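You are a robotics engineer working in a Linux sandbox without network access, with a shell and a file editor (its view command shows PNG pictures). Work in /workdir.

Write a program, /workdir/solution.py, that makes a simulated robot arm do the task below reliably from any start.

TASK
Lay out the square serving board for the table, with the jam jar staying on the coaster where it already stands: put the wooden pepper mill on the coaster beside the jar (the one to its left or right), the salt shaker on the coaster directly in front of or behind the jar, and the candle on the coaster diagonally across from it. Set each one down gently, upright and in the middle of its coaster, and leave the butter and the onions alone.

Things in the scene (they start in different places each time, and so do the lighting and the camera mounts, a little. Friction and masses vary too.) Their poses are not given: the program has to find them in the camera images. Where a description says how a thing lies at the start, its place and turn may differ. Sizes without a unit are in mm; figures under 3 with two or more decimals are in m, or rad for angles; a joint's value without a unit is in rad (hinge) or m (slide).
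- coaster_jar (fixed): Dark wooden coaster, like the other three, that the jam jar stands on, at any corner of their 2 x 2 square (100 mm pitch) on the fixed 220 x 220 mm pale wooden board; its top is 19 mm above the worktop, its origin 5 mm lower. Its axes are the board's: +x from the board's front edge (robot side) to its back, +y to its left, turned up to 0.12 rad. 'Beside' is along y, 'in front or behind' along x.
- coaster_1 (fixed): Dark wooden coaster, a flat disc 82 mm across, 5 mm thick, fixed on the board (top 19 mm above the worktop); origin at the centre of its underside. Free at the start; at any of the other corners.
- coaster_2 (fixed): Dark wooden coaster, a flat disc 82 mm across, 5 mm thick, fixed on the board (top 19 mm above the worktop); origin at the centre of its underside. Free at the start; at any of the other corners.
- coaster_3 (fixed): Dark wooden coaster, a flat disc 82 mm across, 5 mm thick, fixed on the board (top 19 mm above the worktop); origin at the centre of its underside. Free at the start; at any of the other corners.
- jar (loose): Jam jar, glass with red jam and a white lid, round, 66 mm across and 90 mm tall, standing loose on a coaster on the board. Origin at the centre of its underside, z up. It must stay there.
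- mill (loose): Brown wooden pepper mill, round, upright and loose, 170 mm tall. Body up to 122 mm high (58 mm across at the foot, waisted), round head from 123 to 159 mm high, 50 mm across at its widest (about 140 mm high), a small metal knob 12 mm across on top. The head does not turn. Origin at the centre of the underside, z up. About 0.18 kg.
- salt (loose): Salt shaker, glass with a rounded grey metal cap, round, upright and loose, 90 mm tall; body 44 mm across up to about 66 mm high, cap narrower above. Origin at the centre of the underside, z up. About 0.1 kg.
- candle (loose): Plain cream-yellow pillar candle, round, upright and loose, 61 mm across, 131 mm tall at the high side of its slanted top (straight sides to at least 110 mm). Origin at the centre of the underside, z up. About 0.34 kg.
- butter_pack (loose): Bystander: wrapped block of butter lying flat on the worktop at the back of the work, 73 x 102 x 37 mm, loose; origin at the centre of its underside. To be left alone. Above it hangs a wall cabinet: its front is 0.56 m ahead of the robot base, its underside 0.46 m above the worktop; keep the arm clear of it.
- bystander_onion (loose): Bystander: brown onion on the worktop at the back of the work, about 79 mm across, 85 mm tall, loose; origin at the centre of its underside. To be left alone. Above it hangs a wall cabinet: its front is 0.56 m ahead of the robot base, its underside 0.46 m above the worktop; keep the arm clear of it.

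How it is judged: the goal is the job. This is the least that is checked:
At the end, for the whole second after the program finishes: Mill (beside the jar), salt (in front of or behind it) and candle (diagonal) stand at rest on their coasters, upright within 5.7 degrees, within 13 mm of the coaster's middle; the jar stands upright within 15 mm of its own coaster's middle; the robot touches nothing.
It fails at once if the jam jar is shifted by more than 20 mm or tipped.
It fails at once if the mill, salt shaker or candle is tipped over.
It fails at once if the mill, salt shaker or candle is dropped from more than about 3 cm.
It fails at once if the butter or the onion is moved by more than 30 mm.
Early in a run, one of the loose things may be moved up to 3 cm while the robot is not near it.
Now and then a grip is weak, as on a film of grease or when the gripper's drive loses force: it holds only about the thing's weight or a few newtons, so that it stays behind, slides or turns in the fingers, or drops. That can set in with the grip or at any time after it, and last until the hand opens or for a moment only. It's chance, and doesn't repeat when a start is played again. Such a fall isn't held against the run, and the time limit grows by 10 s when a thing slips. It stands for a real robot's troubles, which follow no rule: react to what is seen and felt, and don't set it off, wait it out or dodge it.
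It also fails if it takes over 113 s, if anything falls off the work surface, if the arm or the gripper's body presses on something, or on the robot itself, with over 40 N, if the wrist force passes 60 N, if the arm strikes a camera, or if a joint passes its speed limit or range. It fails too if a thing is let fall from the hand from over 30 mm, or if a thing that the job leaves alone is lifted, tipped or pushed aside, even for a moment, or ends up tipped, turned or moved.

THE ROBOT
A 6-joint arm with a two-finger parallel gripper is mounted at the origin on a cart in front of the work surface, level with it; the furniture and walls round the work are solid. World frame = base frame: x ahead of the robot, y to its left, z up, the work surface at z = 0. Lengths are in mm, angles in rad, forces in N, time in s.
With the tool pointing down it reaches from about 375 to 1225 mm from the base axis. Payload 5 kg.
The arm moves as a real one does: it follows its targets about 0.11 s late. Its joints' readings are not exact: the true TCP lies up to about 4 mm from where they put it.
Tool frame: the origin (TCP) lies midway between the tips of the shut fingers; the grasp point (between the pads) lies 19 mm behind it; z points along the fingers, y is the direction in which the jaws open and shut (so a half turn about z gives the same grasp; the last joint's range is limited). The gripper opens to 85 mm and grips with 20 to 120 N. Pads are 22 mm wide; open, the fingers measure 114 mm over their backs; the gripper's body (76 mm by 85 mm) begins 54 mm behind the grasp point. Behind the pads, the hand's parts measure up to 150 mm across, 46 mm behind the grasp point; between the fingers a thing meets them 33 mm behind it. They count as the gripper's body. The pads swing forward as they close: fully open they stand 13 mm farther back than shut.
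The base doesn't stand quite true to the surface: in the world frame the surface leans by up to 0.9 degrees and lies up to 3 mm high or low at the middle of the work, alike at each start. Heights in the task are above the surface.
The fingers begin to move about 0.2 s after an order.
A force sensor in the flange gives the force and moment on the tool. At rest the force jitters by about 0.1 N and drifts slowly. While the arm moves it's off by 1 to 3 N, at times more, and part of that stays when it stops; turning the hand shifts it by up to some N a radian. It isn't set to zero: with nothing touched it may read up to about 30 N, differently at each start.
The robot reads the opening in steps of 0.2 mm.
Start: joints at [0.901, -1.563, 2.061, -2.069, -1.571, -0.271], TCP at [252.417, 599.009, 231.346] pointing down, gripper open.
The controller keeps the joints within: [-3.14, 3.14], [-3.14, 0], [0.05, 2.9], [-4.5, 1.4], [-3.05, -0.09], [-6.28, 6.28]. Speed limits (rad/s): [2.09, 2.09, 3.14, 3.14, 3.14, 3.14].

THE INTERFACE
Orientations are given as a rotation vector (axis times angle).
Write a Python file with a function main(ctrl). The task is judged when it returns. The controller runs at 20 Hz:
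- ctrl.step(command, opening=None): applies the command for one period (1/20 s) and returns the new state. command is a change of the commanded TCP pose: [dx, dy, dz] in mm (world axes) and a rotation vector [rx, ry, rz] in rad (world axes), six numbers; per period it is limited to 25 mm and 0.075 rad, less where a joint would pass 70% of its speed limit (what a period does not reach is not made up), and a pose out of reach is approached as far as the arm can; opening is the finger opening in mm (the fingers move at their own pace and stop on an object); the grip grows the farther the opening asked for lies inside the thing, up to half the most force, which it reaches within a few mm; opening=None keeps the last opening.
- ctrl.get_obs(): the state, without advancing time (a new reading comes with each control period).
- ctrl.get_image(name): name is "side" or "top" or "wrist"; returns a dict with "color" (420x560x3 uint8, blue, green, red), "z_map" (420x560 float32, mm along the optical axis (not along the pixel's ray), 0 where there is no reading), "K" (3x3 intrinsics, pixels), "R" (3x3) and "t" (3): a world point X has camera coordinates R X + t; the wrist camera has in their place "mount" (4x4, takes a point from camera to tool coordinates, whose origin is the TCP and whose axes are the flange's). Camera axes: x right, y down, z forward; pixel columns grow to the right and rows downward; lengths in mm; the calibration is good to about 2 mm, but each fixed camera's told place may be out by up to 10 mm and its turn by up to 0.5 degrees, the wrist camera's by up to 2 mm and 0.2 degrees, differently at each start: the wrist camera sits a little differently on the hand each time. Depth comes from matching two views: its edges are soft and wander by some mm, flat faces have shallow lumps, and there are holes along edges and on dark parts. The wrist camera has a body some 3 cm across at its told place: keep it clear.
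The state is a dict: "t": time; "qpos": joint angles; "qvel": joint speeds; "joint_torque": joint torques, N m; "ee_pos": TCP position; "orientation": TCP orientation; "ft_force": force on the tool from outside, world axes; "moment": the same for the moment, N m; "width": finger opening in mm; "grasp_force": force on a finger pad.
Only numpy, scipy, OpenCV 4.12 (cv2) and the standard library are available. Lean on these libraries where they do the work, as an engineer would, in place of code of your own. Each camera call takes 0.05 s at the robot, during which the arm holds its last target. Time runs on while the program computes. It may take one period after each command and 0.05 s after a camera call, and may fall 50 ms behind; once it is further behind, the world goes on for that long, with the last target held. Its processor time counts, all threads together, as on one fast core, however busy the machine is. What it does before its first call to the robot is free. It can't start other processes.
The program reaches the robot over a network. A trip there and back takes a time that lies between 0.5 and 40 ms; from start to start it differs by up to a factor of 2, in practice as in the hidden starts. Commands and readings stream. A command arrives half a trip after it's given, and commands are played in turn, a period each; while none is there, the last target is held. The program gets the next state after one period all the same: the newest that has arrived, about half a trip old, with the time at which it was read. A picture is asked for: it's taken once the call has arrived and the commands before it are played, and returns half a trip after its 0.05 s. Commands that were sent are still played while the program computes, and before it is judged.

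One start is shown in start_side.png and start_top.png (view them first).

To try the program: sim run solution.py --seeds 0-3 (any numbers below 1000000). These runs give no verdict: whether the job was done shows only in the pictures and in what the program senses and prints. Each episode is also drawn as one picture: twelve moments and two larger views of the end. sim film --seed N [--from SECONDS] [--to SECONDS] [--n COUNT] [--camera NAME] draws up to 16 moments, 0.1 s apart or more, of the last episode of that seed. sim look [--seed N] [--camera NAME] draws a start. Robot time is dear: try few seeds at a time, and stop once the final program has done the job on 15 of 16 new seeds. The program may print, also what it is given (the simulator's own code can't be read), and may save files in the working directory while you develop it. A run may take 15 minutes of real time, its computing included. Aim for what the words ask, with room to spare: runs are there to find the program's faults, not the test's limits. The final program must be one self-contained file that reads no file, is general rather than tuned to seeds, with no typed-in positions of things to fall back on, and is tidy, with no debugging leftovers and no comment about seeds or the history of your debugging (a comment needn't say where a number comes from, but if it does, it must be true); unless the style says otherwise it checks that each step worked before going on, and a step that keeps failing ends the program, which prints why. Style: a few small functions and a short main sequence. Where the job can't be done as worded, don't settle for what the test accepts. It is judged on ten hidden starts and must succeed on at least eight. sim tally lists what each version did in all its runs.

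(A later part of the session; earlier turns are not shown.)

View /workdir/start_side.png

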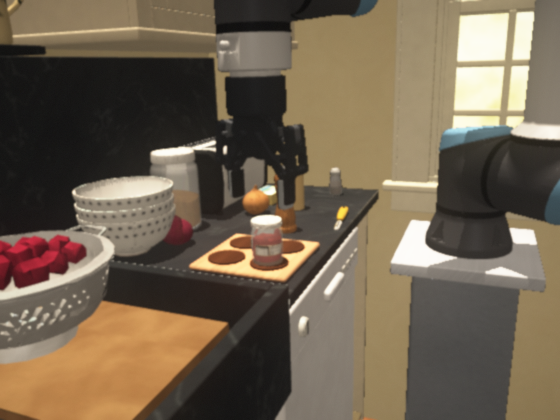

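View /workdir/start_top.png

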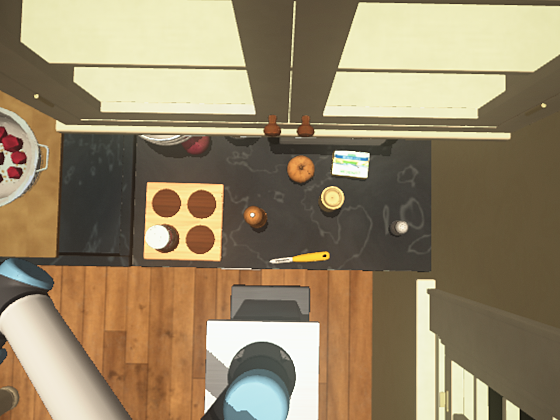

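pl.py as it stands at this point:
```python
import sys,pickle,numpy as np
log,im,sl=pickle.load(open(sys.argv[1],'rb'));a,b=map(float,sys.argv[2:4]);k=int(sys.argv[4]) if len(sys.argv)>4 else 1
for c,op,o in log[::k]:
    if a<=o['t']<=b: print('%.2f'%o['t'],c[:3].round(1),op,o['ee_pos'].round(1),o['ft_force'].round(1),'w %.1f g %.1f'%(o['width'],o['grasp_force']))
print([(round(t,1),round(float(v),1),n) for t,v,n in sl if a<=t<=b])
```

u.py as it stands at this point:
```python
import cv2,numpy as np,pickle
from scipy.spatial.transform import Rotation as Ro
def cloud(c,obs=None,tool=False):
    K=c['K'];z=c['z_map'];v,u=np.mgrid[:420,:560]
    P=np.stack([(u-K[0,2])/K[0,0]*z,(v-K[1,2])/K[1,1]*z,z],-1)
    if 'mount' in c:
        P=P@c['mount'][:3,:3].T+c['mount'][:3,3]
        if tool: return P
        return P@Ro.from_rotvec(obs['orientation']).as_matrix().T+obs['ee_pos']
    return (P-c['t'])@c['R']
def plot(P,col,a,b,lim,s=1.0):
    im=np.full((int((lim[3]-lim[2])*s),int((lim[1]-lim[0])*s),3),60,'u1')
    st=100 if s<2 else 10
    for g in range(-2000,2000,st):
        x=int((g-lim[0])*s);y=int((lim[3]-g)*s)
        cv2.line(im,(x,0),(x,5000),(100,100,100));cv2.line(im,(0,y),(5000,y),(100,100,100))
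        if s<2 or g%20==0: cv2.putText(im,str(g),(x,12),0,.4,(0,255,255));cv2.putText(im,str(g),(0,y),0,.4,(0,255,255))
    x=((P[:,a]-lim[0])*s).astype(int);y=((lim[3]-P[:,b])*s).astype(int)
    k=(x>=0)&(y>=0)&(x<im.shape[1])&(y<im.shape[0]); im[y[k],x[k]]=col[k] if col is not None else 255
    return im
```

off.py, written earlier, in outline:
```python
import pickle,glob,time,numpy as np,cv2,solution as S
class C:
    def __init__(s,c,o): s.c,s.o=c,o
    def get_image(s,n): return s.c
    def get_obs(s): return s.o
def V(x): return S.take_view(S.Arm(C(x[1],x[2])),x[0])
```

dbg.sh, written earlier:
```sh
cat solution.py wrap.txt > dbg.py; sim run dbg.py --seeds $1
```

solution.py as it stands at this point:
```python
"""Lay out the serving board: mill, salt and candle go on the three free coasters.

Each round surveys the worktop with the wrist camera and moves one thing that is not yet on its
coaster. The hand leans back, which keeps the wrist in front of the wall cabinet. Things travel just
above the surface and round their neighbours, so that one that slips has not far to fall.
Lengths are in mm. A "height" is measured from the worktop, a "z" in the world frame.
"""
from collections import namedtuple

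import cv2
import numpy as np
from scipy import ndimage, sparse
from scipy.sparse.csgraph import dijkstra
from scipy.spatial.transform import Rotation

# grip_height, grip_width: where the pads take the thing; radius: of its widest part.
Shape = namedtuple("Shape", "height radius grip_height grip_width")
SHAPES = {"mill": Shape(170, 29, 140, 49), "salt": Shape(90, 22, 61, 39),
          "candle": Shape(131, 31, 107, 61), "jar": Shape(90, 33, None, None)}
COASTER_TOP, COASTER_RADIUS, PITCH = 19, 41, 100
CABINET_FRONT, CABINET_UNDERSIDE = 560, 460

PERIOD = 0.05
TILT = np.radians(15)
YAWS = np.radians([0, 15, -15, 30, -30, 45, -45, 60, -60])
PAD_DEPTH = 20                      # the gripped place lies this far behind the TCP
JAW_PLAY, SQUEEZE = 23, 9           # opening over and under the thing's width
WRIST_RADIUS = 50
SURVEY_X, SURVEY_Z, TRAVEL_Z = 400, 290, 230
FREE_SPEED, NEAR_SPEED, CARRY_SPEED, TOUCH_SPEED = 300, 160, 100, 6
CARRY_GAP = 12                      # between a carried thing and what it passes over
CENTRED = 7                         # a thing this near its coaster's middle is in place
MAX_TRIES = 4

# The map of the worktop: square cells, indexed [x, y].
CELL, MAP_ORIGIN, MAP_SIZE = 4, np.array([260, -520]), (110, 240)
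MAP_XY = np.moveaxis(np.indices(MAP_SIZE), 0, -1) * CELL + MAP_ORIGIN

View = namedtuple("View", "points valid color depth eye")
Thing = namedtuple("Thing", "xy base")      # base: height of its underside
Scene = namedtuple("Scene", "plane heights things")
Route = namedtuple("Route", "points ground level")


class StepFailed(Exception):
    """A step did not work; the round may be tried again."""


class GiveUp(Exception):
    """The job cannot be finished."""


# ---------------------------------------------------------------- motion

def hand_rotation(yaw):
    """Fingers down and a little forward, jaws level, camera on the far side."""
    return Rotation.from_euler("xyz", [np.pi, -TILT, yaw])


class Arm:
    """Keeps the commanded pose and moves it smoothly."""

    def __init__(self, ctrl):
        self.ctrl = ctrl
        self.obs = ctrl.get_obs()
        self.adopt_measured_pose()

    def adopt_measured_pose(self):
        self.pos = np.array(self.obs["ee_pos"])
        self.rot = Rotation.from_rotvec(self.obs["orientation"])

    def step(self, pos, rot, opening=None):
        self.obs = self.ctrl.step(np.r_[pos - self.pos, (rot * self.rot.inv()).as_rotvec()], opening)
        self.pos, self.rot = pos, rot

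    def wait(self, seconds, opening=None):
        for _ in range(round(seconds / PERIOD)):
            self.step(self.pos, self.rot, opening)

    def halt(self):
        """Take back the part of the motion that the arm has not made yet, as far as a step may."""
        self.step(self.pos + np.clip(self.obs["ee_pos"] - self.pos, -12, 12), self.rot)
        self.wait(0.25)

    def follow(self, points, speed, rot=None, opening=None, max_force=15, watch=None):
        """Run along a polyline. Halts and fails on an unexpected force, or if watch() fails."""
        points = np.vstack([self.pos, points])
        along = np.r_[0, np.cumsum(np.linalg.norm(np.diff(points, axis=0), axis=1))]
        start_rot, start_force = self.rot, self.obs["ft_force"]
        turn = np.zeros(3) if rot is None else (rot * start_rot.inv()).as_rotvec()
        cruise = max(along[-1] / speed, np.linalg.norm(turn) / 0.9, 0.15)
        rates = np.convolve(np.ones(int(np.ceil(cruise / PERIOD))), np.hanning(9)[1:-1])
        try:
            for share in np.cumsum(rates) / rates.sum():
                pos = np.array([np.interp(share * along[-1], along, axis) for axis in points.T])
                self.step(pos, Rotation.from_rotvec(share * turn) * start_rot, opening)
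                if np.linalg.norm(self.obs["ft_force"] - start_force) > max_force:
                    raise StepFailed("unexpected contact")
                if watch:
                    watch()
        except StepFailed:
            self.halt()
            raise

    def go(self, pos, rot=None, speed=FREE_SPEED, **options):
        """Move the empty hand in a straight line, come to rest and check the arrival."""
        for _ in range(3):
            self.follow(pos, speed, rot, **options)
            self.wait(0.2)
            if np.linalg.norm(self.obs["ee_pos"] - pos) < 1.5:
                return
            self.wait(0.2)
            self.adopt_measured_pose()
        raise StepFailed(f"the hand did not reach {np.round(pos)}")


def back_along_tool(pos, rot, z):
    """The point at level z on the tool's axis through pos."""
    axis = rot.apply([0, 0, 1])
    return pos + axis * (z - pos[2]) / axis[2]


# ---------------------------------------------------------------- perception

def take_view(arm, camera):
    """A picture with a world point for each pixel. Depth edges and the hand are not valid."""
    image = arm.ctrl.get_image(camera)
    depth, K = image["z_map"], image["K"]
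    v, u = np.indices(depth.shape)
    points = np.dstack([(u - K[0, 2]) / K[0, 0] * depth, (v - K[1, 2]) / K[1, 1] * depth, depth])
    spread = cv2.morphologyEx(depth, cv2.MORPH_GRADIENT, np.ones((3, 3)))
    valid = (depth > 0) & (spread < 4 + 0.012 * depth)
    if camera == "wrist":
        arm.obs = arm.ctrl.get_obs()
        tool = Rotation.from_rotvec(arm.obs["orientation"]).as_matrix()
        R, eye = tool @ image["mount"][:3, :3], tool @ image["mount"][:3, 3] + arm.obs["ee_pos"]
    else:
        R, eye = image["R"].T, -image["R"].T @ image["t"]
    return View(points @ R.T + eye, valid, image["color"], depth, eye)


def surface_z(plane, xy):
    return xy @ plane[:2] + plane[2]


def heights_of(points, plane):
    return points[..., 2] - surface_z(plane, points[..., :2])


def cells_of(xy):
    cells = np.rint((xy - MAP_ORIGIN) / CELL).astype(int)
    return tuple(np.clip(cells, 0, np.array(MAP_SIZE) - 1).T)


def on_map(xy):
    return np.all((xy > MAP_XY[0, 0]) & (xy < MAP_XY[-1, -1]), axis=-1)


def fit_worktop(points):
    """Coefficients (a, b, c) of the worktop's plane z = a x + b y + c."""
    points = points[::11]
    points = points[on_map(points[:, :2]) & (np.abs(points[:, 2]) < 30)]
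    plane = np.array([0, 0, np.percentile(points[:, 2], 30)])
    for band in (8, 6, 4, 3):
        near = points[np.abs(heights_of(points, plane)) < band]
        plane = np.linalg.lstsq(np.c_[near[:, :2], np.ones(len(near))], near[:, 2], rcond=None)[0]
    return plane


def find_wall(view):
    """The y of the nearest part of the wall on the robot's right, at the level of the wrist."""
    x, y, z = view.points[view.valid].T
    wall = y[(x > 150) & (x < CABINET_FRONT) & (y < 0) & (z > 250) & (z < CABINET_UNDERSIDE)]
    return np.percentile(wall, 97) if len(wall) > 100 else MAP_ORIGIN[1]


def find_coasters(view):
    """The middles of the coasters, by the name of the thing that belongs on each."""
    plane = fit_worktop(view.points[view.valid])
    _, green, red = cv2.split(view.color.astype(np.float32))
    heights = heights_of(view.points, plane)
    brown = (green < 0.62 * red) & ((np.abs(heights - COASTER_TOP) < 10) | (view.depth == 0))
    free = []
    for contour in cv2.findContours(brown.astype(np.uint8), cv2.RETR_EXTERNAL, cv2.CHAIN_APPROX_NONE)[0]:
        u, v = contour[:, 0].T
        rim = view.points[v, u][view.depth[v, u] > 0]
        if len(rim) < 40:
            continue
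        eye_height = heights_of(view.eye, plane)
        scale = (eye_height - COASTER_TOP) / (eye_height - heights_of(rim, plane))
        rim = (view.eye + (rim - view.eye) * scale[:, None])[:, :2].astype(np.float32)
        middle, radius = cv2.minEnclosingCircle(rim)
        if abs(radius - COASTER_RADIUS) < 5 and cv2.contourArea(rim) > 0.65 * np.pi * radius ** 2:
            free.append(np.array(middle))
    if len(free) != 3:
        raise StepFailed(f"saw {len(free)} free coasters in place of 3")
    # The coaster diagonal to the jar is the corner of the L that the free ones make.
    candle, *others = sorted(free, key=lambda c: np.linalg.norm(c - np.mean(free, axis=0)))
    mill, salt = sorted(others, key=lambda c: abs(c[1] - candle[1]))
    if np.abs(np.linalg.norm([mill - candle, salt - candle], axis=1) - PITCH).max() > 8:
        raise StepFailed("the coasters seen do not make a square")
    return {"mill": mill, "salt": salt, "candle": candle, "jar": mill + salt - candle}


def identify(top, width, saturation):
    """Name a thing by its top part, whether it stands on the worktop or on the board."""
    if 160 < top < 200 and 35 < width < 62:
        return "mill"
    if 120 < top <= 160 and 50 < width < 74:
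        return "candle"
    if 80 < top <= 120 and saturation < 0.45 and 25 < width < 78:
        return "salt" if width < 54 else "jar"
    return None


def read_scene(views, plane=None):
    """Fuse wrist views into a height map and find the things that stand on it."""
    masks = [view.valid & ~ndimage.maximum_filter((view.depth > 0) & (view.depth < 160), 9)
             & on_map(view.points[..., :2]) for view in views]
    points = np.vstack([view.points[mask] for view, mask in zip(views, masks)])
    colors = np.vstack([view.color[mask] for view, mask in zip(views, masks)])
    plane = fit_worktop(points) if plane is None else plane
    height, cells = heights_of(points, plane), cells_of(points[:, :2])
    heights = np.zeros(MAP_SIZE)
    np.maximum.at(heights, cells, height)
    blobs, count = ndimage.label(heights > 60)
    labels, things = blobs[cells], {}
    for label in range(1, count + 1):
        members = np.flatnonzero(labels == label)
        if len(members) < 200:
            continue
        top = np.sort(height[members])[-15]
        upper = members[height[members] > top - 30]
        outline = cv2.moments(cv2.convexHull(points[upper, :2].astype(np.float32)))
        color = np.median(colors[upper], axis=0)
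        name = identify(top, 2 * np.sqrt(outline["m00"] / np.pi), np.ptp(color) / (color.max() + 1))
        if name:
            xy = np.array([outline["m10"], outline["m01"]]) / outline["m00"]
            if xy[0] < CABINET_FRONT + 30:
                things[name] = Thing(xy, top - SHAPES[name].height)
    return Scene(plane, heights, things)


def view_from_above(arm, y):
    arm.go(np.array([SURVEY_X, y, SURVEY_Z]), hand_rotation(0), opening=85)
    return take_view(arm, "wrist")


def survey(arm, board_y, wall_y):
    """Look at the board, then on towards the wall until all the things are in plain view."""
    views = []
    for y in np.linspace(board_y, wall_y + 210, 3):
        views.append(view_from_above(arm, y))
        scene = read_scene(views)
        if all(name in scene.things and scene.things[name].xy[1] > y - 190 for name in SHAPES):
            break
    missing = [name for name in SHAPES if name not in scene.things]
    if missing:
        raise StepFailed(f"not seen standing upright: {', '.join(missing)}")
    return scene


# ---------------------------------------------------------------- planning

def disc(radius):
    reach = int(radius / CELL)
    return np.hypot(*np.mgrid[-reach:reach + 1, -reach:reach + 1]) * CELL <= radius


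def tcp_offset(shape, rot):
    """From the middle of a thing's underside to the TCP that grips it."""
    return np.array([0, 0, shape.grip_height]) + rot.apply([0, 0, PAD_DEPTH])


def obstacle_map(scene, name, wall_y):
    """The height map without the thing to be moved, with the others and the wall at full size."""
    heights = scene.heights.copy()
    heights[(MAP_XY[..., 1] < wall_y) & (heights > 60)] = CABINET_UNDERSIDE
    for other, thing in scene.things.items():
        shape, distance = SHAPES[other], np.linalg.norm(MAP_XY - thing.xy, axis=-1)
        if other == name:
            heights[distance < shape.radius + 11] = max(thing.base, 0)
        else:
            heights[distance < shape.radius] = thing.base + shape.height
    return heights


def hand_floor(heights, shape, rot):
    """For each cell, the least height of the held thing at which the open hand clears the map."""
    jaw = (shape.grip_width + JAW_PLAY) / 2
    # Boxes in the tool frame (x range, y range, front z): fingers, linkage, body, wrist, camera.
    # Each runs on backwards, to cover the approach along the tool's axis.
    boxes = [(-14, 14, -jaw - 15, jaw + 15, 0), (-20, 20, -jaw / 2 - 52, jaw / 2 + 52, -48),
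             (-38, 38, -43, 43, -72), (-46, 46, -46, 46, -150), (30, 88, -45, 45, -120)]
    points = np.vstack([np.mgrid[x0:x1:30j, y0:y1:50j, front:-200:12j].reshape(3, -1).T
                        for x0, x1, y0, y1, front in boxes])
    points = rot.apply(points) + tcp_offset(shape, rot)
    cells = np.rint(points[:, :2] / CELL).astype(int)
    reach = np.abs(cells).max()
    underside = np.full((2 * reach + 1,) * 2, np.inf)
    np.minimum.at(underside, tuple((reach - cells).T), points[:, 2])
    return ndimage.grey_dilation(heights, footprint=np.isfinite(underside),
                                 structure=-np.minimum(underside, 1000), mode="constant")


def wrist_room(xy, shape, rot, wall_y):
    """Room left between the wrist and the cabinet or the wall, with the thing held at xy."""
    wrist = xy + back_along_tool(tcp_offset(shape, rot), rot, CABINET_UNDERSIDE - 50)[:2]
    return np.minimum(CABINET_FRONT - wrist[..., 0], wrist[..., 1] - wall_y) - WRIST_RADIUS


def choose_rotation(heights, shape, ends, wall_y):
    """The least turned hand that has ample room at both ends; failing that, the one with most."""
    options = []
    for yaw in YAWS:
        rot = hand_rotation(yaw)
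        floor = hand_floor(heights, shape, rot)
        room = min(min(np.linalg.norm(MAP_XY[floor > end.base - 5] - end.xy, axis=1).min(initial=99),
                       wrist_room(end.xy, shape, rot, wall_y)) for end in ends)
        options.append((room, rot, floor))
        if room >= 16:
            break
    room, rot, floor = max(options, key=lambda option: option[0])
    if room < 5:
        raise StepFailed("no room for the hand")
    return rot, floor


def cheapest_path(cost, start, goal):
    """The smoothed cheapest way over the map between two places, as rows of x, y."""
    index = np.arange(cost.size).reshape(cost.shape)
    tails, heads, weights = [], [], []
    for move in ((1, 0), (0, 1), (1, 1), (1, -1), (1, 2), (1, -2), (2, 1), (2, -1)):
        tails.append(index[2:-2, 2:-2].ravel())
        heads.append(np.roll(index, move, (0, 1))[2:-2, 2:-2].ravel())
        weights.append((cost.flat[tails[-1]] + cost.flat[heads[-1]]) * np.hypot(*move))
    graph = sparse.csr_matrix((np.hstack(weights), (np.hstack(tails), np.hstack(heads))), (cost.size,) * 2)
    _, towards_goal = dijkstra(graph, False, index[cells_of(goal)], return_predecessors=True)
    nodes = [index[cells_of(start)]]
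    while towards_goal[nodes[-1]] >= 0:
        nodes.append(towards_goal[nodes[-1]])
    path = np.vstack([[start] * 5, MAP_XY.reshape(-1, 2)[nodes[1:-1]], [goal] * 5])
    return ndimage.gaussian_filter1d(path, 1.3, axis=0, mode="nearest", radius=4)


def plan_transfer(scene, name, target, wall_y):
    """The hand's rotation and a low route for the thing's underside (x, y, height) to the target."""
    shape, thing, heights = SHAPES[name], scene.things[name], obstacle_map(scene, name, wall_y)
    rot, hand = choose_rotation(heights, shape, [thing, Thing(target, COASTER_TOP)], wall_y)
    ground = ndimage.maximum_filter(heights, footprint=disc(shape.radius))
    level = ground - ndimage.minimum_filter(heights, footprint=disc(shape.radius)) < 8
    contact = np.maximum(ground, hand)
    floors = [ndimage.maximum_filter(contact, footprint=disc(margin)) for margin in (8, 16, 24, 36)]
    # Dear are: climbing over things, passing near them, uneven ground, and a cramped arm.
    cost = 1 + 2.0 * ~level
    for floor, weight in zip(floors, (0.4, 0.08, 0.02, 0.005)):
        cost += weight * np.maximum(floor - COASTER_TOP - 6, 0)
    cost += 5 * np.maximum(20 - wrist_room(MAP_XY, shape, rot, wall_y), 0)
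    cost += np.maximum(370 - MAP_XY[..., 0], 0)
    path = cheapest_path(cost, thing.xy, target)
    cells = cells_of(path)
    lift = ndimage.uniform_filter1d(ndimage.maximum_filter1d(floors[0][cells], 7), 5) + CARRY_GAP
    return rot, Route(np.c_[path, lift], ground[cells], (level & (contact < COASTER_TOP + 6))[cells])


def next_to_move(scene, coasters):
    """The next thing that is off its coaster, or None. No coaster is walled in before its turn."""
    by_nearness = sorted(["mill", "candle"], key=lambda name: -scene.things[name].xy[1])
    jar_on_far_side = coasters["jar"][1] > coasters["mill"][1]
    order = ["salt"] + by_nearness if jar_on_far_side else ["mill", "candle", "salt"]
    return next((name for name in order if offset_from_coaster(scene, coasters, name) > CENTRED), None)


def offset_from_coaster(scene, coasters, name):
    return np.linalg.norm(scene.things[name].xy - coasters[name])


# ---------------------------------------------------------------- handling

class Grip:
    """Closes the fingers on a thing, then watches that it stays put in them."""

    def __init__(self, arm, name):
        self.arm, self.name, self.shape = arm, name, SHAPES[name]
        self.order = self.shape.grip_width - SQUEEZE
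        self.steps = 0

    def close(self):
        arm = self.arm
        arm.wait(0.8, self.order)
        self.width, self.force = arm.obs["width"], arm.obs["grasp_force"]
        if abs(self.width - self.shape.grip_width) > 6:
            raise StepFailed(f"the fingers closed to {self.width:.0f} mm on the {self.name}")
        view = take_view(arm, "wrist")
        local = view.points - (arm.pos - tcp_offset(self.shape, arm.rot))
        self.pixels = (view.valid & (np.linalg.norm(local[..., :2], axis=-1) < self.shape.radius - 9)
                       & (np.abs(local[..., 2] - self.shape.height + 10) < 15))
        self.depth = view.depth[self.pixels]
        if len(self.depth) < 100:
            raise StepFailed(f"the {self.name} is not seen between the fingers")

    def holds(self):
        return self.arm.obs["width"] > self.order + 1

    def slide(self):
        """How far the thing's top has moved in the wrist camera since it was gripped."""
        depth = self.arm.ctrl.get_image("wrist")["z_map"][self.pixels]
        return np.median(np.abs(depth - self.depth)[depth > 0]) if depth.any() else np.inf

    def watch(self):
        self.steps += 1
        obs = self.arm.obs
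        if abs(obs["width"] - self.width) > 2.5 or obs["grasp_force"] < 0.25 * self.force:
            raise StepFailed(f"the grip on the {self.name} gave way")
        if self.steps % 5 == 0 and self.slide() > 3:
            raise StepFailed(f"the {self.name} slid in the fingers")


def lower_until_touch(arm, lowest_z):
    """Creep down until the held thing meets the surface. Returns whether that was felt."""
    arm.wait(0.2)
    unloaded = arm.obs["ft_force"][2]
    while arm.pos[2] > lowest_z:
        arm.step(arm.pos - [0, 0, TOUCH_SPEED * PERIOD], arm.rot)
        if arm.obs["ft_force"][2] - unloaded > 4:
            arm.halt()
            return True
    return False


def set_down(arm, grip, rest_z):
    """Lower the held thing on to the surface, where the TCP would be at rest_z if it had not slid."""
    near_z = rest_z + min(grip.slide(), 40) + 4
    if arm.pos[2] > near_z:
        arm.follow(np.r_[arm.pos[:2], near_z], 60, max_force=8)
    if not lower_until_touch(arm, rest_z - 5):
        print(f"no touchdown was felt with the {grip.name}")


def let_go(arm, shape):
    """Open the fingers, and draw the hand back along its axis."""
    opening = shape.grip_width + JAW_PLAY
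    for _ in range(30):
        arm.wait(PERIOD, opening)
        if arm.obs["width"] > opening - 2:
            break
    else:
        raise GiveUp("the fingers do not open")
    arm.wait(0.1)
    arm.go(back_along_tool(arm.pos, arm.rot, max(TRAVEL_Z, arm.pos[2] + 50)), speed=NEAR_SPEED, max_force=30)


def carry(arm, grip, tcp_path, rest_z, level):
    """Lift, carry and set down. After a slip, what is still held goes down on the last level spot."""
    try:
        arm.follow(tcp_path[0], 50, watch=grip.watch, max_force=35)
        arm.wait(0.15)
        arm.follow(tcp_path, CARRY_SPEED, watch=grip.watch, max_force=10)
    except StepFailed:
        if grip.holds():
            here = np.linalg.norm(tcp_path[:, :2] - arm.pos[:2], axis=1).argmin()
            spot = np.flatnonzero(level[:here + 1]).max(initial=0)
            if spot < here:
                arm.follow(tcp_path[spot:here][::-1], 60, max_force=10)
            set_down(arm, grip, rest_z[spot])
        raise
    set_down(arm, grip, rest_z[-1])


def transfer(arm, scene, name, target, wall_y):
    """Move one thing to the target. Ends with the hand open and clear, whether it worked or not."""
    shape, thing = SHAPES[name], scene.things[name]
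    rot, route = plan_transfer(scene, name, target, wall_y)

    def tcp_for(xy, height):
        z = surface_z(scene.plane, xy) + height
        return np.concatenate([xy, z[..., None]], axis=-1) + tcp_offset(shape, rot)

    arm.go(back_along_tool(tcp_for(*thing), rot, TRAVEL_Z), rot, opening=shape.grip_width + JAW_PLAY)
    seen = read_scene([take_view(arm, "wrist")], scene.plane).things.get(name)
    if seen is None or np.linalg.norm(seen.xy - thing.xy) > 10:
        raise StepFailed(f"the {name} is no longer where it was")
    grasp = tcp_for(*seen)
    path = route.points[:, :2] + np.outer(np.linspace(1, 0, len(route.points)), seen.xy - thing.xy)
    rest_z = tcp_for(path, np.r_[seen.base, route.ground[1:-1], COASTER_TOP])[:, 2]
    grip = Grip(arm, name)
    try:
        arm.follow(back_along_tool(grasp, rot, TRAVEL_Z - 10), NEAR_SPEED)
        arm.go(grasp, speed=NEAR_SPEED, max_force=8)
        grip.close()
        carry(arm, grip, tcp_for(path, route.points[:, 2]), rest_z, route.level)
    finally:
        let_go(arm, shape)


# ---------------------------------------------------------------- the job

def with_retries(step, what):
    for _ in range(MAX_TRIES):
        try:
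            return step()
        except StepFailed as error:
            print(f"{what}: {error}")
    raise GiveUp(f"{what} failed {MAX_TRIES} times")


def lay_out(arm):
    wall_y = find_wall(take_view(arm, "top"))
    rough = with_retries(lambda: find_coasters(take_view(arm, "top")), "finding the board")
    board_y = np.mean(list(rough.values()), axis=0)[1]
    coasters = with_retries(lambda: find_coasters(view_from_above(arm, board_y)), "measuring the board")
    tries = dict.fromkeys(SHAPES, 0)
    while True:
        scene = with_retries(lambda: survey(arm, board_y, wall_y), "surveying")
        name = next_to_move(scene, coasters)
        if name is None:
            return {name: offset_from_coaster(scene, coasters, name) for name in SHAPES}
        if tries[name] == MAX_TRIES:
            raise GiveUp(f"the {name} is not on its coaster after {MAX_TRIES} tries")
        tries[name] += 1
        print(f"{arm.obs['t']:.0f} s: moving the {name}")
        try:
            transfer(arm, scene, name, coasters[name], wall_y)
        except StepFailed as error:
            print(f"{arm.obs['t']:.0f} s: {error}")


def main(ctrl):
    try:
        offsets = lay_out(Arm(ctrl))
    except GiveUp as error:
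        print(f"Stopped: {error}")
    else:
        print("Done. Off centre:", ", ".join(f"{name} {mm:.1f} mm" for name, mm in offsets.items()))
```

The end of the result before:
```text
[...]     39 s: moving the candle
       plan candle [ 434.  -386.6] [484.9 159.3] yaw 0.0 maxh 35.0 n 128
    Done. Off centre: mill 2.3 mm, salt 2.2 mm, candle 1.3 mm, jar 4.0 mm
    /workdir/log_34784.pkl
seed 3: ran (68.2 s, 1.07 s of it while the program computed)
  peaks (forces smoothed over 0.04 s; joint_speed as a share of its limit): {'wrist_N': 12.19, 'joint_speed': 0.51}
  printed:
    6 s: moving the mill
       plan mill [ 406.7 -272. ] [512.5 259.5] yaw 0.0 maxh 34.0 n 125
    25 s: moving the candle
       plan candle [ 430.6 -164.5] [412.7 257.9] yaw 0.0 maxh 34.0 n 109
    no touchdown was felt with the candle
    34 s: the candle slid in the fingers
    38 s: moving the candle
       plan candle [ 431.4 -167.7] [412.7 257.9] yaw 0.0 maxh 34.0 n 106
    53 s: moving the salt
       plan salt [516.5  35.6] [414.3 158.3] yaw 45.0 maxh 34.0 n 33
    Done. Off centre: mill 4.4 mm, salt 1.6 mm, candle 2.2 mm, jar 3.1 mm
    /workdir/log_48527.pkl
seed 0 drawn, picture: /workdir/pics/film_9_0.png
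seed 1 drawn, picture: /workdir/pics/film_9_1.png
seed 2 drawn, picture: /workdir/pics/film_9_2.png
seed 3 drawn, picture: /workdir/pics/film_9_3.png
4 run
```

```bash
cd /workdir; python3 pl.py log_48527.pkl 27.8 34 2; python3 -c "
from u import *
log,im,sl=pickle.load(open('log_37443.pkl','rb'))
n,c,o=im[2];W=cloud(c,o);f=c['color'].astype(float)
m=((f[...,1]<.62*f[...,2])*255).astype('u1')
r=np.clip(f[...,1]/(f[...,2]+1)*255,0,255).astype('u1')
cv2.imwrite('m.png',np.hstack([c['color'],cv2.cvtColor(m,8),cv2.applyColorMap(r,cv2.COLORMAP_TURBO)]))
"
```

View /workdir/m.png

```text
27.80 [0. 0. 0.] None [ 435.4 -166.6   87.2] [ 5.8 -1.6  0.7] w 83.9 g 0.0
27.90 [0. 0. 0.] 52 [ 435.5 -166.6   87.1] [ 5.9 -1.8  0.6] w 83.9 g 0.0
28.00 [0. 0. 0.] 52 [ 435.5 -166.6   87.1] [ 6.  -2.   0.8] w 83.9 g 0.0
28.10 [0. 0. 0.] 52 [ 435.5 -166.7   87.1] [ 5.8 -2.   0.9] w 79.5 g 0.0
28.20 [0. 0. 0.] 52 [ 435.5 -166.7   87.1] [ 5.9 -1.9  0.8] w 65.9 g 0.0
28.30 [0. 0. 0.] 52 [ 435.9 -167.    87.5] [ 5.9 -0.8  7.5] w 59.3 g 63.6
28.40 [0. 0. 0.] 52 [ 435.9 -167.    87.5] [ 6.2 -0.9  7.3] w 59.3 g 63.6
28.50 [0. 0. 0.] 52 [ 435.8 -166.9   87.4] [ 7.  -1.1 -0.4] w 59.3 g 50.1
28.60 [0. 0. 0.] 52 [ 435.6 -166.7   87.1] [ 7.1 -1.9  0.4] w 60.2 g 9.2
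28.77 [0.  0.  0.1] None [ 435.6 -166.7   87.1] [ 7.  -1.9  0.5] w 60.2 g 8.7
28.87 [0.  0.  0.9] None [ 435.5 -166.7   87.3] [ 6.6 -1.5 -0.7] w 60.2 g 8.6
28.97 [0. 0. 2.] None [ 435.5 -166.6   88.4] [ 6.4 -2.3 -1.2] w 60.2 g 8.3
29.13 [0.  0.  2.2] None [ 435.5 -166.6   92.2] [ 5.7 -1.3 -1. ] w 60.2 g 7.3
29.23 [0.  0.  1.5] None [ 435.5 -166.6   95.7] [ 5.6 -2.  -0.3] w 60.2 g 6.4
29.39 [-0.  0. -3.] None [ 435.6 -166.7  100. ] [ 6.1 -1.4  0.8] w 60.2 g 8.7
29.49 [0. 0. 0.] None [ 435.6 -166.8   98.6] [ 6.4 -1.3  1. ] w 60.2 g 9.4
29.59 [0. 0. 0.] None [ 435.5 -166.7   97.8] [ 6.5 -1.7  1.5] w 60.2 g 9.7
29.75 [0. 0. 0.] None [ 435.6 -166.7   97.7] [ 6.7 -1.6  1.8] w 60.2 g 9.8
29.85 [0. 0. 0.] None [ 435.6 -166.7   97.7] [ 6.6 -1.4  1.8] w 60.2 g 9.8
29.95 [ 0.   0.  -0.3] None [ 435.6 -166.7   97.7] [ 6.5 -1.5  1.8] w 60.2 g 9.8
30.05 [ 0.   0.  -0.3] None [ 435.6 -166.7   97.4] [ 6.6 -1.6  1.9] w 60.2 g 8.7
30.15 [ 0.   0.  -0.3] None [ 435.6 -166.7   96.8] [ 6.  -1.8  1.9] w 60.2 g 8.7
30.25 [ 0.   0.  -0.3] None [ 435.6 -166.7   96.2] [ 6.1 -1.7  1.8] w 60.2 g 8.7
30.35 [ 0.   0.  -0.3] None [ 435.6 -166.7   95.6] [ 6.2 -2.1  1.6] w 60.2 g 8.7
30.45 [ 0.   0.  -0.3] None [ 435.6 -166.7   95. ] [ 6.5 -2.2  1.5] w 60.2 g 8.7
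30.55 [ 0.   0.  -0.3] None [ 435.6 -166.7   94.4] [ 6.1 -2.3  1.2] w 60.2 g 8.7
30.65 [ 0.   0.  -0.3] None [ 435.6 -166.7   93.8] [ 5.9 -1.8  1.6] w 60.2 g 8.7
30.75 [ 0.   0.  -0.3] None [ 435.6 -166.7   93.2] [ 6.1 -1.7  1.8] w 60.2 g 8.7
30.85 [ 0.   0.  -0.3] None [ 435.6 -166.7   92.6] [ 5.8 -1.7  1.9] w 60.2 g 8.7
30.95 [ 0.   0.  -0.3] None [ 435.6 -166.7   92. ] [ 6.  -1.5  2.1] w 60.2 g 8.7
31.05 [ 0.   0.  -0.3] None [ 435.6 -166.7   91.4] [ 6.2 -1.8  2. ] w 60.2 g 8.7
31.15 [ 0.   0.  -0.3] None [ 435.6 -166.7   90.8] [ 6.4 -1.8  1.9] w 60.2 g 8.7
31.25 [ 0.   0.  -0.3] None [ 435.6 -166.7   90.2] [ 5.9 -1.7  1.8] w 60.2 g 8.7
31.35 [ 0.   0.  -0.3] None [ 435.6 -166.7   89.6] [ 5.9 -1.9  1.5] w 60.2 g 8.7
31.45 [ 0.   0.  -0.3] None [ 435.6 -166.7   89. ] [ 6.3 -1.9  1.8] w 60.2 g 8.7
31.55 [ 0.   0.  -0.3] None [ 435.6 -166.7   88.4] [ 6.1 -1.3  1.6] w 60.2 g 8.7
31.65 [ 0.   0.  -0.3] None [ 435.6 -166.7   87.8] [ 5.8 -1.8  2. ] w 60.2 g 8.7
31.75 [ 0.   0.  -0.3] None [ 435.6 -166.7   87.2] [ 6.2 -2.1  1.8] w 60.2 g 8.7
31.85 [ 0.   0.  -0.3] None [ 435.6 -166.7   86.6] [ 6.  -2.1  1.6] w 60.2 g 8.7
31.95 [ 0.   0.  -0.3] None [ 435.6 -166.7   86. ] [ 6.5 -1.8  1.7] w 60.2 g 8.7
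32.05 [ 0.   0.  -0.3] None [ 435.6 -166.7   85.4] [ 6.4 -1.4  1.6] w 60.2 g 8.7
32.15 [ 0.   0.  -0.3] None [ 435.6 -166.7   84.8] [ 6.  -1.7  1.7] w 60.2 g 8.7
32.25 [ 0.   0.  -0.3] None [ 435.6 -166.7   84.2] [ 6.  -1.7  1.4] w 60.2 g 8.7
32.35 [ 0.   0.  -0.3] None [ 435.6 -166.7   83.6] [ 5.6 -2.   1.5] w 60.2 g 8.7
32.45 [ 0.   0.  -0.3] None [ 435.6 -166.7   83. ] [ 5.7 -2.1  1.7] w 60.2 g 8.7
32.55 [0. 0. 0.] 84 [ 435.6 -166.7   82.4] [ 5.5 -2.2  1.3] w 60.2 g 8.7
32.65 [0. 0. 0.] 84 [ 435.6 -166.7   82.1] [ 5.6 -2.2  1.7] w 60.2 g 8.7
32.75 [0. 0. 0.] 84 [ 435.5 -166.7   82. ] [ 5.6 -1.3  1.2] w 64.8 g 0.0
32.85 [0. 0. 0.] 84 [ 435.5 -166.7   82. ] [ 5.6 -1.6  0.9] w 78.6 g 0.0
32.95 [0. 0. 0.] None [ 435.5 -166.7   82. ] [ 5.9 -1.6  1.1] w 83.9 g 0.0
33.05 [-0.1  0.   0.3] None [ 435.5 -166.7   82. ] [ 5.8 -1.6  1. ] w 83.9 g 0.0
33.15 [-0.7  0.   2.8] None [ 435.3 -166.6   82.5] [ 6.  -1.6  0.3] w 83.9 g 0.0
33.25 [-1.7  0.   6.2] None [ 434.1 -166.6   86.4] [ 6.7 -1.1 -0.6] w 83.9 g 0.0
33.35 [-2.   0.   7.4] None [ 431.5 -166.6   96.2] [ 6.2 -3.1  0.3] w 83.9 g 0.0
33.45 [-2.   0.   7.4] None [ 428.  -166.7  109.9] [ 6.4 -1.9  0.2] w 83.9 g 0.0
33.55 [-2.   0.   7.4] None [ 424.2 -166.8  124.6] [ 6.7 -2.3  1.4] w 83.9 g 0.0
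33.65 [-2.   0.   7.4] None [ 420.2 -166.8  139.4] [ 7.  -0.4  0.5] w 83.9 g 0.0
33.75 [-2.   0.   7.4] None [ 416.3 -166.8  154.2] [ 7.1 -1.7  0.2] w 83.9 g 0.0
33.85 [-2.   0.   7.4] None [ 412.3 -166.8  169. ] [ 5.7  0.4 -0.2] w 83.9 g 0.0
33.95 [-2.   0.   7.4] None [ 408.3 -166.8  183.8] [ 6.1 -1.5 -0.4] w 83.9 g 0.0
[(29.0, 1.5, 12284), (29.3, 10.4, 12284), (29.6, 10.2, 12284)]
```

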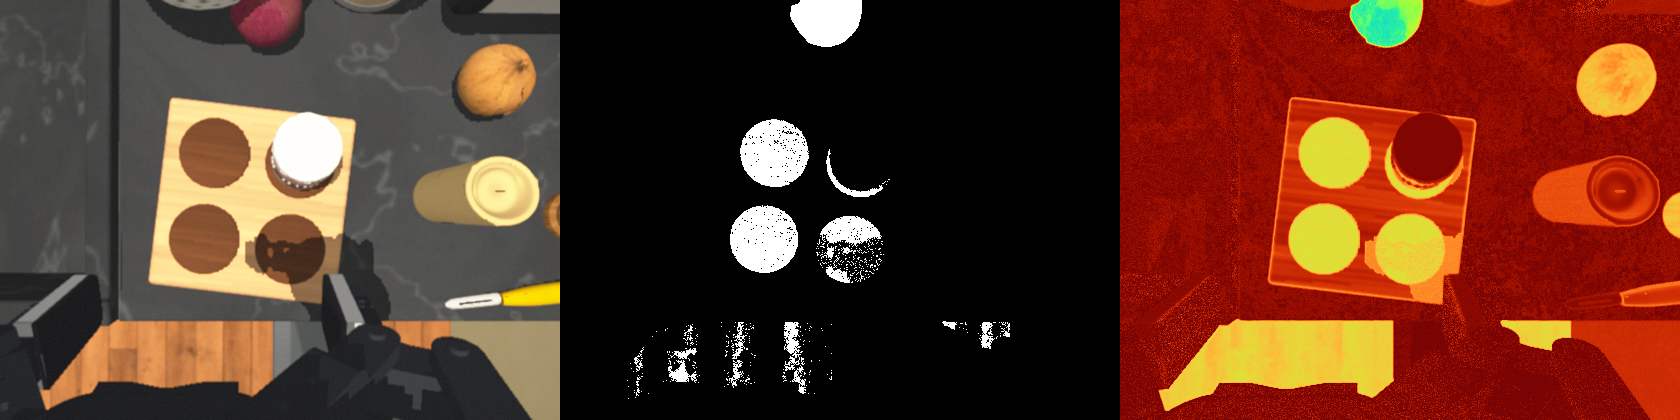

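```bash
cd /workdir; python3 - <<'E'
s=open('solution.py').read()
a=s.index('def find_coasters');b=s.index('def identify')
s=s[:a]+'''def coaster_sized_discs(mask, view, plane):
    """The middles of the patches of the mask that are whole coasters."""
    middles = []
    for contour in cv2.findContours(mask.astype(np.uint8), cv2.RETR_EXTERNAL, cv2.CHAIN_APPROX_NONE)[0]:
        u, v = contour[:, 0].T
        rim = view.points[v, u][view.depth[v, u] > 0]
        if len(rim) < 40:
            continue
        eye_height = heights_of(view.eye, plane)
        scale = (eye_height - COASTER_TOP) / (eye_height - heights_of(rim, plane))
        rim = (view.eye + (rim - view.eye) * scale[:, None])[:, :2].astype(np.float32)
        middle, radius = cv2.minEnclosingCircle(rim)
        if abs(radius - COASTER_RADIUS) < 4 and cv2.contourArea(rim) > 0.7 * np.pi * radius ** 2:
            middles.append(np.array(middle))
    return middles


def find_coasters(view):
    """The middles of the coasters, by the name of the thing that belongs on each."""
    plane = fit_worktop(view.points[view.valid])
    _, green, red = cv2.split(cv2.GaussianBlur(view.color.astype(np.float32), (3, 3), 0))
    at_coaster_top = (np.abs(heights_of(view.points, plane) - COASTER_TOP) < 10) | (view.depth == 0)
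    fits = []
    for ratio in np.arange(0.4, 0.82, 0.02):    # what parts brown from pale wood depends on the light
        free = coaster_sized_discs((green < ratio * red) & at_coaster_top, view, plane)
        if len(free) == 3:
            # The coaster diagonal to the jar is the corner of the L that the free ones make.
            candle, *others = sorted(free, key=lambda c: np.linalg.norm(c - np.mean(free, axis=0)))
            mill, salt = sorted(others, key=lambda c: abs(c[1] - candle[1]))
            if np.allclose(np.linalg.norm([mill - candle, salt - candle], axis=1), PITCH, atol=6):
                fits.append([mill, salt, candle, mill + salt - candle])
    if not fits:
        raise StepFailed("no three free coasters in view")
    return dict(zip(("mill", "salt", "candle", "jar"), np.median(fits, axis=0)))


'''+s[b:]
s=s.replace('''        self.width, self.force = arm.obs["width"], arm.obs["grasp_force"]
''','''        self.width = arm.obs["width"]
''').replace('obs["grasp_force"] < 0.25 * self.force','obs["grasp_force"] < FIRM_GRIP')
s=s.replace("WRIST_RADIUS = 50","FIRM_GRIP = 20                      # N on a pad\nWRIST_RADIUS = 50")
open('solution.py','w').write(s)
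E
cat > off2.py <<'E'
from off import *
import re
src=open('solution.py').read()
for f in sorted(glob.glob('log_*.pkl')):
    log,im,sl=pickle.load(open(f,'rb'))
    for i in (1,2):
        t=time.process_time();print({k:v.round(1) for k,v in S.find_coasters(V(im[i])).items()},round(time.process_time()-t,2))
    co=S.find_coasters(V(im[2]))
    for x in im[3:]:
        if x[2]['ee_pos'][2]<200: continue
        v=V(x);out={}
        for band in (30,20,14):
            G={};exec(src.replace("xy = np.array([outline","outline = cv2.moments(cv2.convexHull(points[members[height[members] > top - %d], :2].astype(np.float32)))\n            xy = np.array([outline"%band),G)
            for k,t in G['read_scene']([v]).things.items(): out.setdefault(k,[(t.xy-v.eye[:2]).round()]).append(t.xy.round(1))
        for k in out: print('  %.0f'%x[2]['t'],k,*out[k])
E
OMP_NUM_THREADS=1 python3 off2.py | sed 's/array//g' | awk '/^{/{print; n++; next} {print | "sort -s -k2,2 > /tmp/o"n}'; cat /tmp/o2 /tmp/o6
```

```text
{'mill': ([391.6, 174.4]), 'salt': ([501. , 263.7]), 'candle': ([491., 164.]), 'jar': ([401.6, 274.2])} 0.07
{'mill': ([386. , 169.6]), 'salt': ([495.2, 258.3]), 'candle': ([484.8, 159.3]), 'jar': ([396.3, 268.7])} 0.05
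{'mill': ([505.1, 259.2]), 'salt': ([394.1, 172.5]), 'candle': ([406.5, 271.3]), 'jar': ([492.6, 160.5])} 0.06
{'mill': ([499.9, 257. ]), 'salt': ([389.7, 170.2]), 'candle': ([401.4, 268.8]), 'jar': ([488.2, 158.5])} 0.05
{'mill': ([503. , 210.6]), 'salt': ([393. , 299.2]), 'candle': ([403.9, 200. ]), 'jar': ([492.4, 309.9])} 0.05
{'mill': ([512. , 198.4]), 'salt': ([403.2, 286.7]), 'candle': ([413.5, 188.1]), 'jar': ([501.6, 297. ])} 0.05
{'mill': ([508.7, 253.1]), 'salt': ([411. , 151.1]), 'candle': ([408.9, 251.1]), 'jar': ([510.9, 153.2])} 0.05
{'mill': ([512.2, 259.6]), 'salt': ([414.4, 158.5]), 'candle': ([412.7, 257.9]), 'jar': ([513.9, 160.2])} 0.05
  6 candle [   7. -115.] [ 433.9 -386.5] [ 433.9 -386.5] [ 433.9 -386.5]
  24 candle [   7. -115.] [ 434.  -386.6] [ 434.  -386.6] [ 434.  -386.6]
  39 candle [   7. -115.] [ 434.  -386.6] [ 434.  -386.6] [ 434.  -386.6]
  40 candle [ 7. 21.] [ 434.4 -388.4] [ 434.4 -388.4] [ 434.4 -388.4]
  56 candle [ 56. -36.] [483.7 159.5] [483.7 159.5] [483.7 159.5]
  3 jar [-27.  73.] [400.4 269.3] [400.4 269.3] [400.4 269.3]
  21 jar [-27.  73.] [400.  269.2] [400.  269.2] [400.  269.2]
  36 jar [-27.  73.] [400.2 269.1] [400.2 269.1] [400.2 269.1]
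  56 jar [-27.  74.] [400.  269.5] [400.  269.5] [400.  269.5]
  3 mill [  37. -173.] [464.4  23. ] [465.4  20.8] [465.6  18.7]
  4 mill [36. 52.] [463.7  14.7] [464.6  16.3] [464.9  16.6]
  6 mill [   7. -213.] [ 433.9 -484.2] [ 433.1 -484.2] [ 432.9 -484.2]
  7 mill [ 70. 134.] [462.1  11.8] [463.2  13.9] [464.2  15.5]
  21 mill [  37. -173.] [464.3  23.3] [465.   21.1] [465.4  19. ]
  23 mill [36. 52.] [463.6  14.7] [464.6  15.9] [464.7  16.1]
  24 mill [   3. -213.] [ 430.4 -484.2] [ 430.2 -484.2] [ 429.5 -484.2]
  26 mill [-2. 21.] [465.6  16.4] [465.5  16.9] [465.3  17. ]
  36 mill [-40. -24.] [387.4 171.7] [386.3 171.2] [386.2 171. ]
  39 mill [   5. -213.] [ 432.2 -484.2] [ 429.2 -484.1] [ 428.1 -484.1]
  56 mill [-40. -24.] [387.1 171.7] [386.3 171.1] [385.7 171. ]
  4 salt [-17. -61.] [410.4 -98.5] [410.4 -98.5] [410.4 -98.5]
  6 salt [-17. 167.] [ 410.4 -104.1] [ 410. -104.] [ 410. -104.]
  7 salt [16. 22.] [ 408.8 -100.4] [ 408.8 -100.4] [ 408.8 -100.4]
  21 salt [67. 60.] [494.8 256.1] [494.9 256.2] [494.9 256.2]
  36 salt [67. 60.] [494.7 256.2] [494.7 256.2] [494.7 256.2]
  56 salt [67. 60.] [494.7 256.3] [494.7 256.3] [494.7 256.3]
  4 candle [  23. -141.] [ 450.6 -155.8] [ 450.6 -155.8] [ 450.6 -155.9]
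  6 candle [ 23. 102.] [ 449.9 -160. ] [ 449.9 -160. ] [ 449.9 -160. ]
  26 candle [  23. -141.] [ 450.6 -155.9] [ 450.6 -155.9] [ 450.6 -155.9]
  27 candle [ -15. -140.] [ 451.8 -155.7] [ 451.8 -155.8] [ 451.8 -155.8]
  39 candle [  23. -141.] [ 450.5 -155.7] [ 450.5 -155.7] [ 450.5 -155.7]
  41 candle [ 5. 21.] [ 450.5 -158.1] [ 450.5 -158.1] [ 450.5 -158.1]
  54 candle [-14. -42.] [413.4 190. ] [413.4 190. ] [413.4 190. ]
  3 jar [73. 67.] [500.3 299.3] [500.5 299.4] [500.5 299.4]
  25 jar [73. 67.] [500.4 299.3] [500.7 299.5] [500.7 299.5]
  38 jar [73. 67.] [500.3 299.2] [500.6 299.4] [500.6 299.4]
  54 jar [73. 68.] [500.5 299.5] [500.6 299.5] [500.6 299.5]
  3 mill [  45. -201.] [472.3  31.4] [472.9  29.3] [473.4  26.3]
  4 mill [36. 19.] [462.9   4.2] [463.6   4.6] [463.6   4.1]
  6 mill [   5. -219.] [ 432.7 -481.5] [ 431.4 -481.5] [ 433.4 -481.5]
  26 mill [36. 19.] [463.    4.1] [463.9   4.4] [464.    4.2]
  27 mill [-3. 20.] [464.5   4.2] [464.4   4.7] [464.4   4.8]
  38 mill [ 81. -32.] [508.8 200.3] [510.8 199.6] [511.  199.3]
  54 mill [ 81. -32.] [508.8 200.3] [510.7 199.3] [511.  199.1]
  6 salt [  -3. -121.] [ 424.6 -383.1] [ 424.6 -383.1] [ 424.6 -383.1]
  7 salt [18. 19.] [ 423.8 -387. ] [ 423.8 -387. ] [ 423.8 -387. ]
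  25 salt [-23.  54.] [404.3 285.9] [404.3 285.9] [404.3 285.9]
  38 salt [-23.  54.] [404.3 286.1] [404.3 286.1] [404.3 286.1]
  54 salt [-23.  54.] [404.5 286.1] [404.5 286.1] [404.5 286.1]
```

```bash
cd /workdir; python3 - <<'E'
s=open('solution.py').read()
a=s.index('        upper = members[');b=s.index('    return Scene(plane, heights, things)')
s=s[:a]+'''        upper = members[height[members] > top - 18]
        outline = cv2.convexHull(points[upper, :2].astype(np.float32))
        moments, radius = cv2.moments(outline), cv2.minEnclosingCircle(outline)[1]
        if moments["m00"] <= 0.55 * np.pi * radius ** 2:    # not round
            continue
        xy = np.array([moments["m10"], moments["m01"]]) / moments["m00"]
        color = np.median(colors[upper], axis=0)
        name = identify(top, 2 * radius, np.ptp(color) / (color.max() + 1))
        if name and xy[0] < CABINET_FRONT + 30:
            things[name] = Thing(xy, top - SHAPES[name].height)
'''+s[b:]
s=s.replace("160 < top < 200 and 35 < width < 62","160 < top < 200 and 25 < width < 62").replace("50 < width < 74","50 < width < 80").replace("25 < width < 78","25 < width < 84")
open('solution.py','w').write(s)
E
cat > off2.py <<'E'
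from off import *
import collections
R=collections.defaultdict(list);_i=S.identify
def ident(*a):
    n=_i(*a);R[n].append(a);return n
S.identify=ident
for f in sorted(glob.glob('log_*.pkl')):
    log,im,sl=pickle.load(open(f,'rb'));print(f)
    for x in im[3:]:
        if x[2]['ee_pos'][2]<200: continue
        print('  %.0f'%x[2]['t'],*['%s %s'%(k,t.xy.round()) for k,t in sorted(S.read_scene([V(x)]).things.items())])
for n in R: print(n,np.min(R[n],0).round(2),np.max(R[n],0).round(2))
E
python3 off2.py | tail -22; rm log_*; sh dbg.sh 0; sh dbg.sh 4-9
```

```text
  39 candle [ 451. -156.]
  41 candle [ 451. -158.]
  54 candle [413. 190.] jar [501. 300.] mill [511. 199.] salt [405. 286.]
log_48527.pkl
  3 jar [512. 158.] salt [517.  35.]
  4 candle [ 431. -165.] jar [511. 155.] mill [ 407. -267.] salt [515.  29.]
  6 candle [ 430. -168.] mill [ 406. -274.]
  7 candle [ 430. -168.] mill [ 406. -274.]
  23 jar [512. 158.] mill [511. 258.] salt [517.  35.]
  25 candle [ 431. -165.] jar [511. 155.] salt [515.  29.]
  26 candle [ 430. -167.] salt [515.  24.]
  36 jar [512. 158.] mill [511. 258.] salt [517.  35.]
  38 candle [ 431. -168.] jar [511. 155.] salt [515.  29.]
  39 candle [ 431. -170.] salt [515.  23.]
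  53 candle [412. 256.] jar [512. 158.] mill [511. 259.] salt [516.  35.]
  55 jar [512. 156.] salt [518.  31.]
  67 candle [412. 256.] jar [512. 158.] mill [511. 258.] salt [415. 160.]
jar [1.1057e+02 6.0500e+01 2.0000e-02] [1.1115e+02 6.3130e+01 8.0000e-02]
mill [164.64  37.13   0.61] [189.29  43.82   0.72]
None [80.84 32.69  0.61] [158.8   44.87   0.73]
salt [8.851e+01 2.892e+01 2.000e-02] [108.62  30.89   0.22]
candle [130.49  58.94   0.23] [150.2   60.55   0.51]
seed 0: ran (59.68 s, 0.91 s of it while the program computed)
  peaks (forces smoothed over 0.04 s; joint_speed as a share of its limit): {'wrist_N': 15.19, 'joint_speed': 0.46}
  printed:
    6 s: moving the mill
       plan mill [ 440.  -152.5] [499.8 257.2] yaw 0.0 maxh 34.0 n 109
    24 s: moving the candle
       plan candle [449.2  -9.6] [401.5 268.8] yaw 0.0 maxh 35.0 n 65
    41 s: moving the salt
       plan salt [ 368.  -325.6] [389.7 170.4] yaw 30.0 maxh 34.0 n 129
    Done. Off centre: mill 1.6 mm, salt 2.5 mm, candle 1.9 mm, jar 1.6 mm
    /workdir/log_37443.pkl
seed 0 drawn, picture: /workdir/pics/film_10_0.png
1 run
seed 4: ran (53.33 s, 0.62 s of it while the program computed)
  peaks (forces smoothed over 0.04 s; joint_speed as a share of its limit): {'wrist_N': 13.48, 'joint_speed': 0.47}
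  printed:
    6 s: moving the salt
       plan salt [ 400. -337.] [504.9 267.9] yaw 0.0 maxh 34.0 n 139
    26 s: moving the candle
       plan candle [469.9  33.2] [494.8 169.1] yaw 0.0 maxh 34.0 n 36
    39 s: moving the mill
       plan mill [ 445.7 -125.1] [395.9 179.1] yaw 0.0 maxh 34.0 n 69
    Done. Off centre: mill 1.2 mm, salt 1.7 mm, candle 1.6 mm, jar 4.7 mm
    /workdir/log_40863.pkl
seed 5: ran (60.43 s, 1.45 s of it while the program computed)
  peaks (forces smoothed over 0.04 s; joint_speed as a share of its limit): {'wrist_N': 12.87, 'joint_speed': 0.45}
  printed:
    6 s: moving the mill
       plan mill [ 434.1 -205. ] [403.2 287.4] yaw 0.0 maxh 34.0 n 107
    25 s: moving the candle
       plan candle [ 395.  -366.3] [502.7 281.8] yaw 0.0 maxh 34.0 n 154
    45 s: moving the salt
       plan salt [470.3 -13.9] [497.  182.4] yaw 30.0 maxh 34.0 n 43
    Done. Off centre: mill 0.5 mm, salt 1.0 mm, candle 3.3 mm, jar 5.0 mm
    /workdir/log_42776.pkl
seed 6: ran (57.43 s, 0.84 s of it while the program computed)
  peaks (forces smoothed over 0.04 s; joint_speed as a share of its limit): {'wrist_N': 11.4, 'joint_speed': 0.47}
  printed:
    6 s: moving the salt
       plan salt [474.9 -71.6] [412.5 244.5] yaw 0.0 maxh 34.0 n 72
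    23 s: moving the mill
       plan mill [ 470.3 -232.8] [505.7 139. ] yaw 0.0 maxh 34.0 n 94
    40 s: moving the candle
       plan candle [ 413.4 -379.1] [406.5 145.2] yaw 0.0 maxh 34.0 n 137
    Done. Off centre: mill 0.8 mm, salt 4.1 mm, candle 0.4 mm, jar 2.1 mm
    /workdir/log_74063.pkl
seed 7: ran (87.41 s, 1.07 s of it while the program computed)
  peaks (forces smoothed over 0.04 s; joint_speed as a share of its limit): {'wrist_N': 13.72, 'joint_speed': 0.51}
  printed:
    6 s: moving the salt
       plan salt [ 387.3 -351.9] [399.2 292.4] yaw 0.0 maxh 34.0 n 153
    13 s: the grip on the salt gave way
    19 s: moving the salt
       plan salt [ 388.1 -351.4] [399.2 292.4] yaw 0.0 maxh 34.0 n 157
    39 s: moving the mill
       plan mill [463.8 -13.9] [491.9 186.2] yaw 0.0 maxh 35.0 n 52
    46 s: the mill slid in the fingers
    49 s: moving the mill
       plan mill [462.    6.9] [491.9 186.2] yaw 0.0 maxh 35.0 n 46
    no touchdown was felt with the mill
    56 s: the grip on the mill gave way
    59 s: moving the mill
       plan mill [462.5   7.9] [491.9 186.2] yaw 0.0 maxh 35.0 n 47
    71 s: moving the candle
       plan candle [ 451.8 -177.5] [392.5 193. ] yaw 0.0 maxh 34.0 n 86
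    Done. Off centre: mill 0.2 mm, salt 2.0 mm, candle 1.1 mm, jar 4.5 mm
    /workdir/log_68617.pkl
seed 8: ran (61.17 s, 1.12 s of it while the program computed)
  peaks (forces smoothed over 0.04 s; joint_speed as a share of its limit): {'wrist_N': 12.15, 'joint_speed': 0.46}
  printed:
    6 s: moving the mill
       plan mill [475.4  -4.5] [488.6 295.4] yaw 0.0 maxh 35.0 n 69
    23 s: moving the candle
       plan candle [ 407.8 -394.4] [389.4 289.1] yaw -30.0 maxh 34.0 n 160
    44 s: moving the salt
       plan salt [ 456.3 -161.6] [395.6 190. ] yaw 45.0 maxh 34.0 n 81
    Done. Off centre: mill 1.6 mm, salt 3.1 mm, candle 1.4 mm, jar 2.3 mm
    /workdir/log_49440.pkl
seed 9: ran (82.43 s, 1.41 s of it while the program computed)
  peaks (forces smoothed over 0.04 s; joint_speed as a share of its limit): {'wrist_N': 11.5, 'joint_speed': 0.48}
  printed:
    6 s: moving the mill
       plan mill [438.8 -32.9] [396.2 260.2] yaw 0.0 maxh 34.0 n 72
    no touchdown was felt with the mill
    13 s: the grip on the mill gave way
    17 s: moving the mill
       plan mill [440.3 -33.7] [396.2 260.2] yaw 0.0 maxh 35.0 n 69
    no touchdown was felt with the mill
    24 s: the grip on the mill gave way
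    28 s: moving the mill
       plan mill [439.9 -34. ] [396.2 260.2] yaw 0.0 maxh 35.0 n 70
    45 s: moving the candle
       plan candle [ 386.6 -300.2] [495.9 266.1] yaw 0.0 maxh 34.0 n 123
    65 s: moving the salt
       plan salt [ 433. -174.] [502.3 167. ] yaw 45.0 maxh 34.0 n 68
    Done. Off centre: mill 0.8 mm, salt 1.0 mm, candle 2.5 mm, jar 5.8 mm
    /workdir/log_36676.pkl
seed 4 drawn, picture: /workdir/pics/film_16_4.png
seed 5 drawn, picture: /workdir/pics/film_16_5.png
seed 6 drawn, picture: /workdir/pics/film_16_6.png
seed 7 drawn, picture: /workdir/pics/film_16_7.png
seed 8 drawn, picture: /workdir/pics/film_16_8.png
seed 9 drawn, picture: /workdir/pics/film_16_9.png
6 run
```

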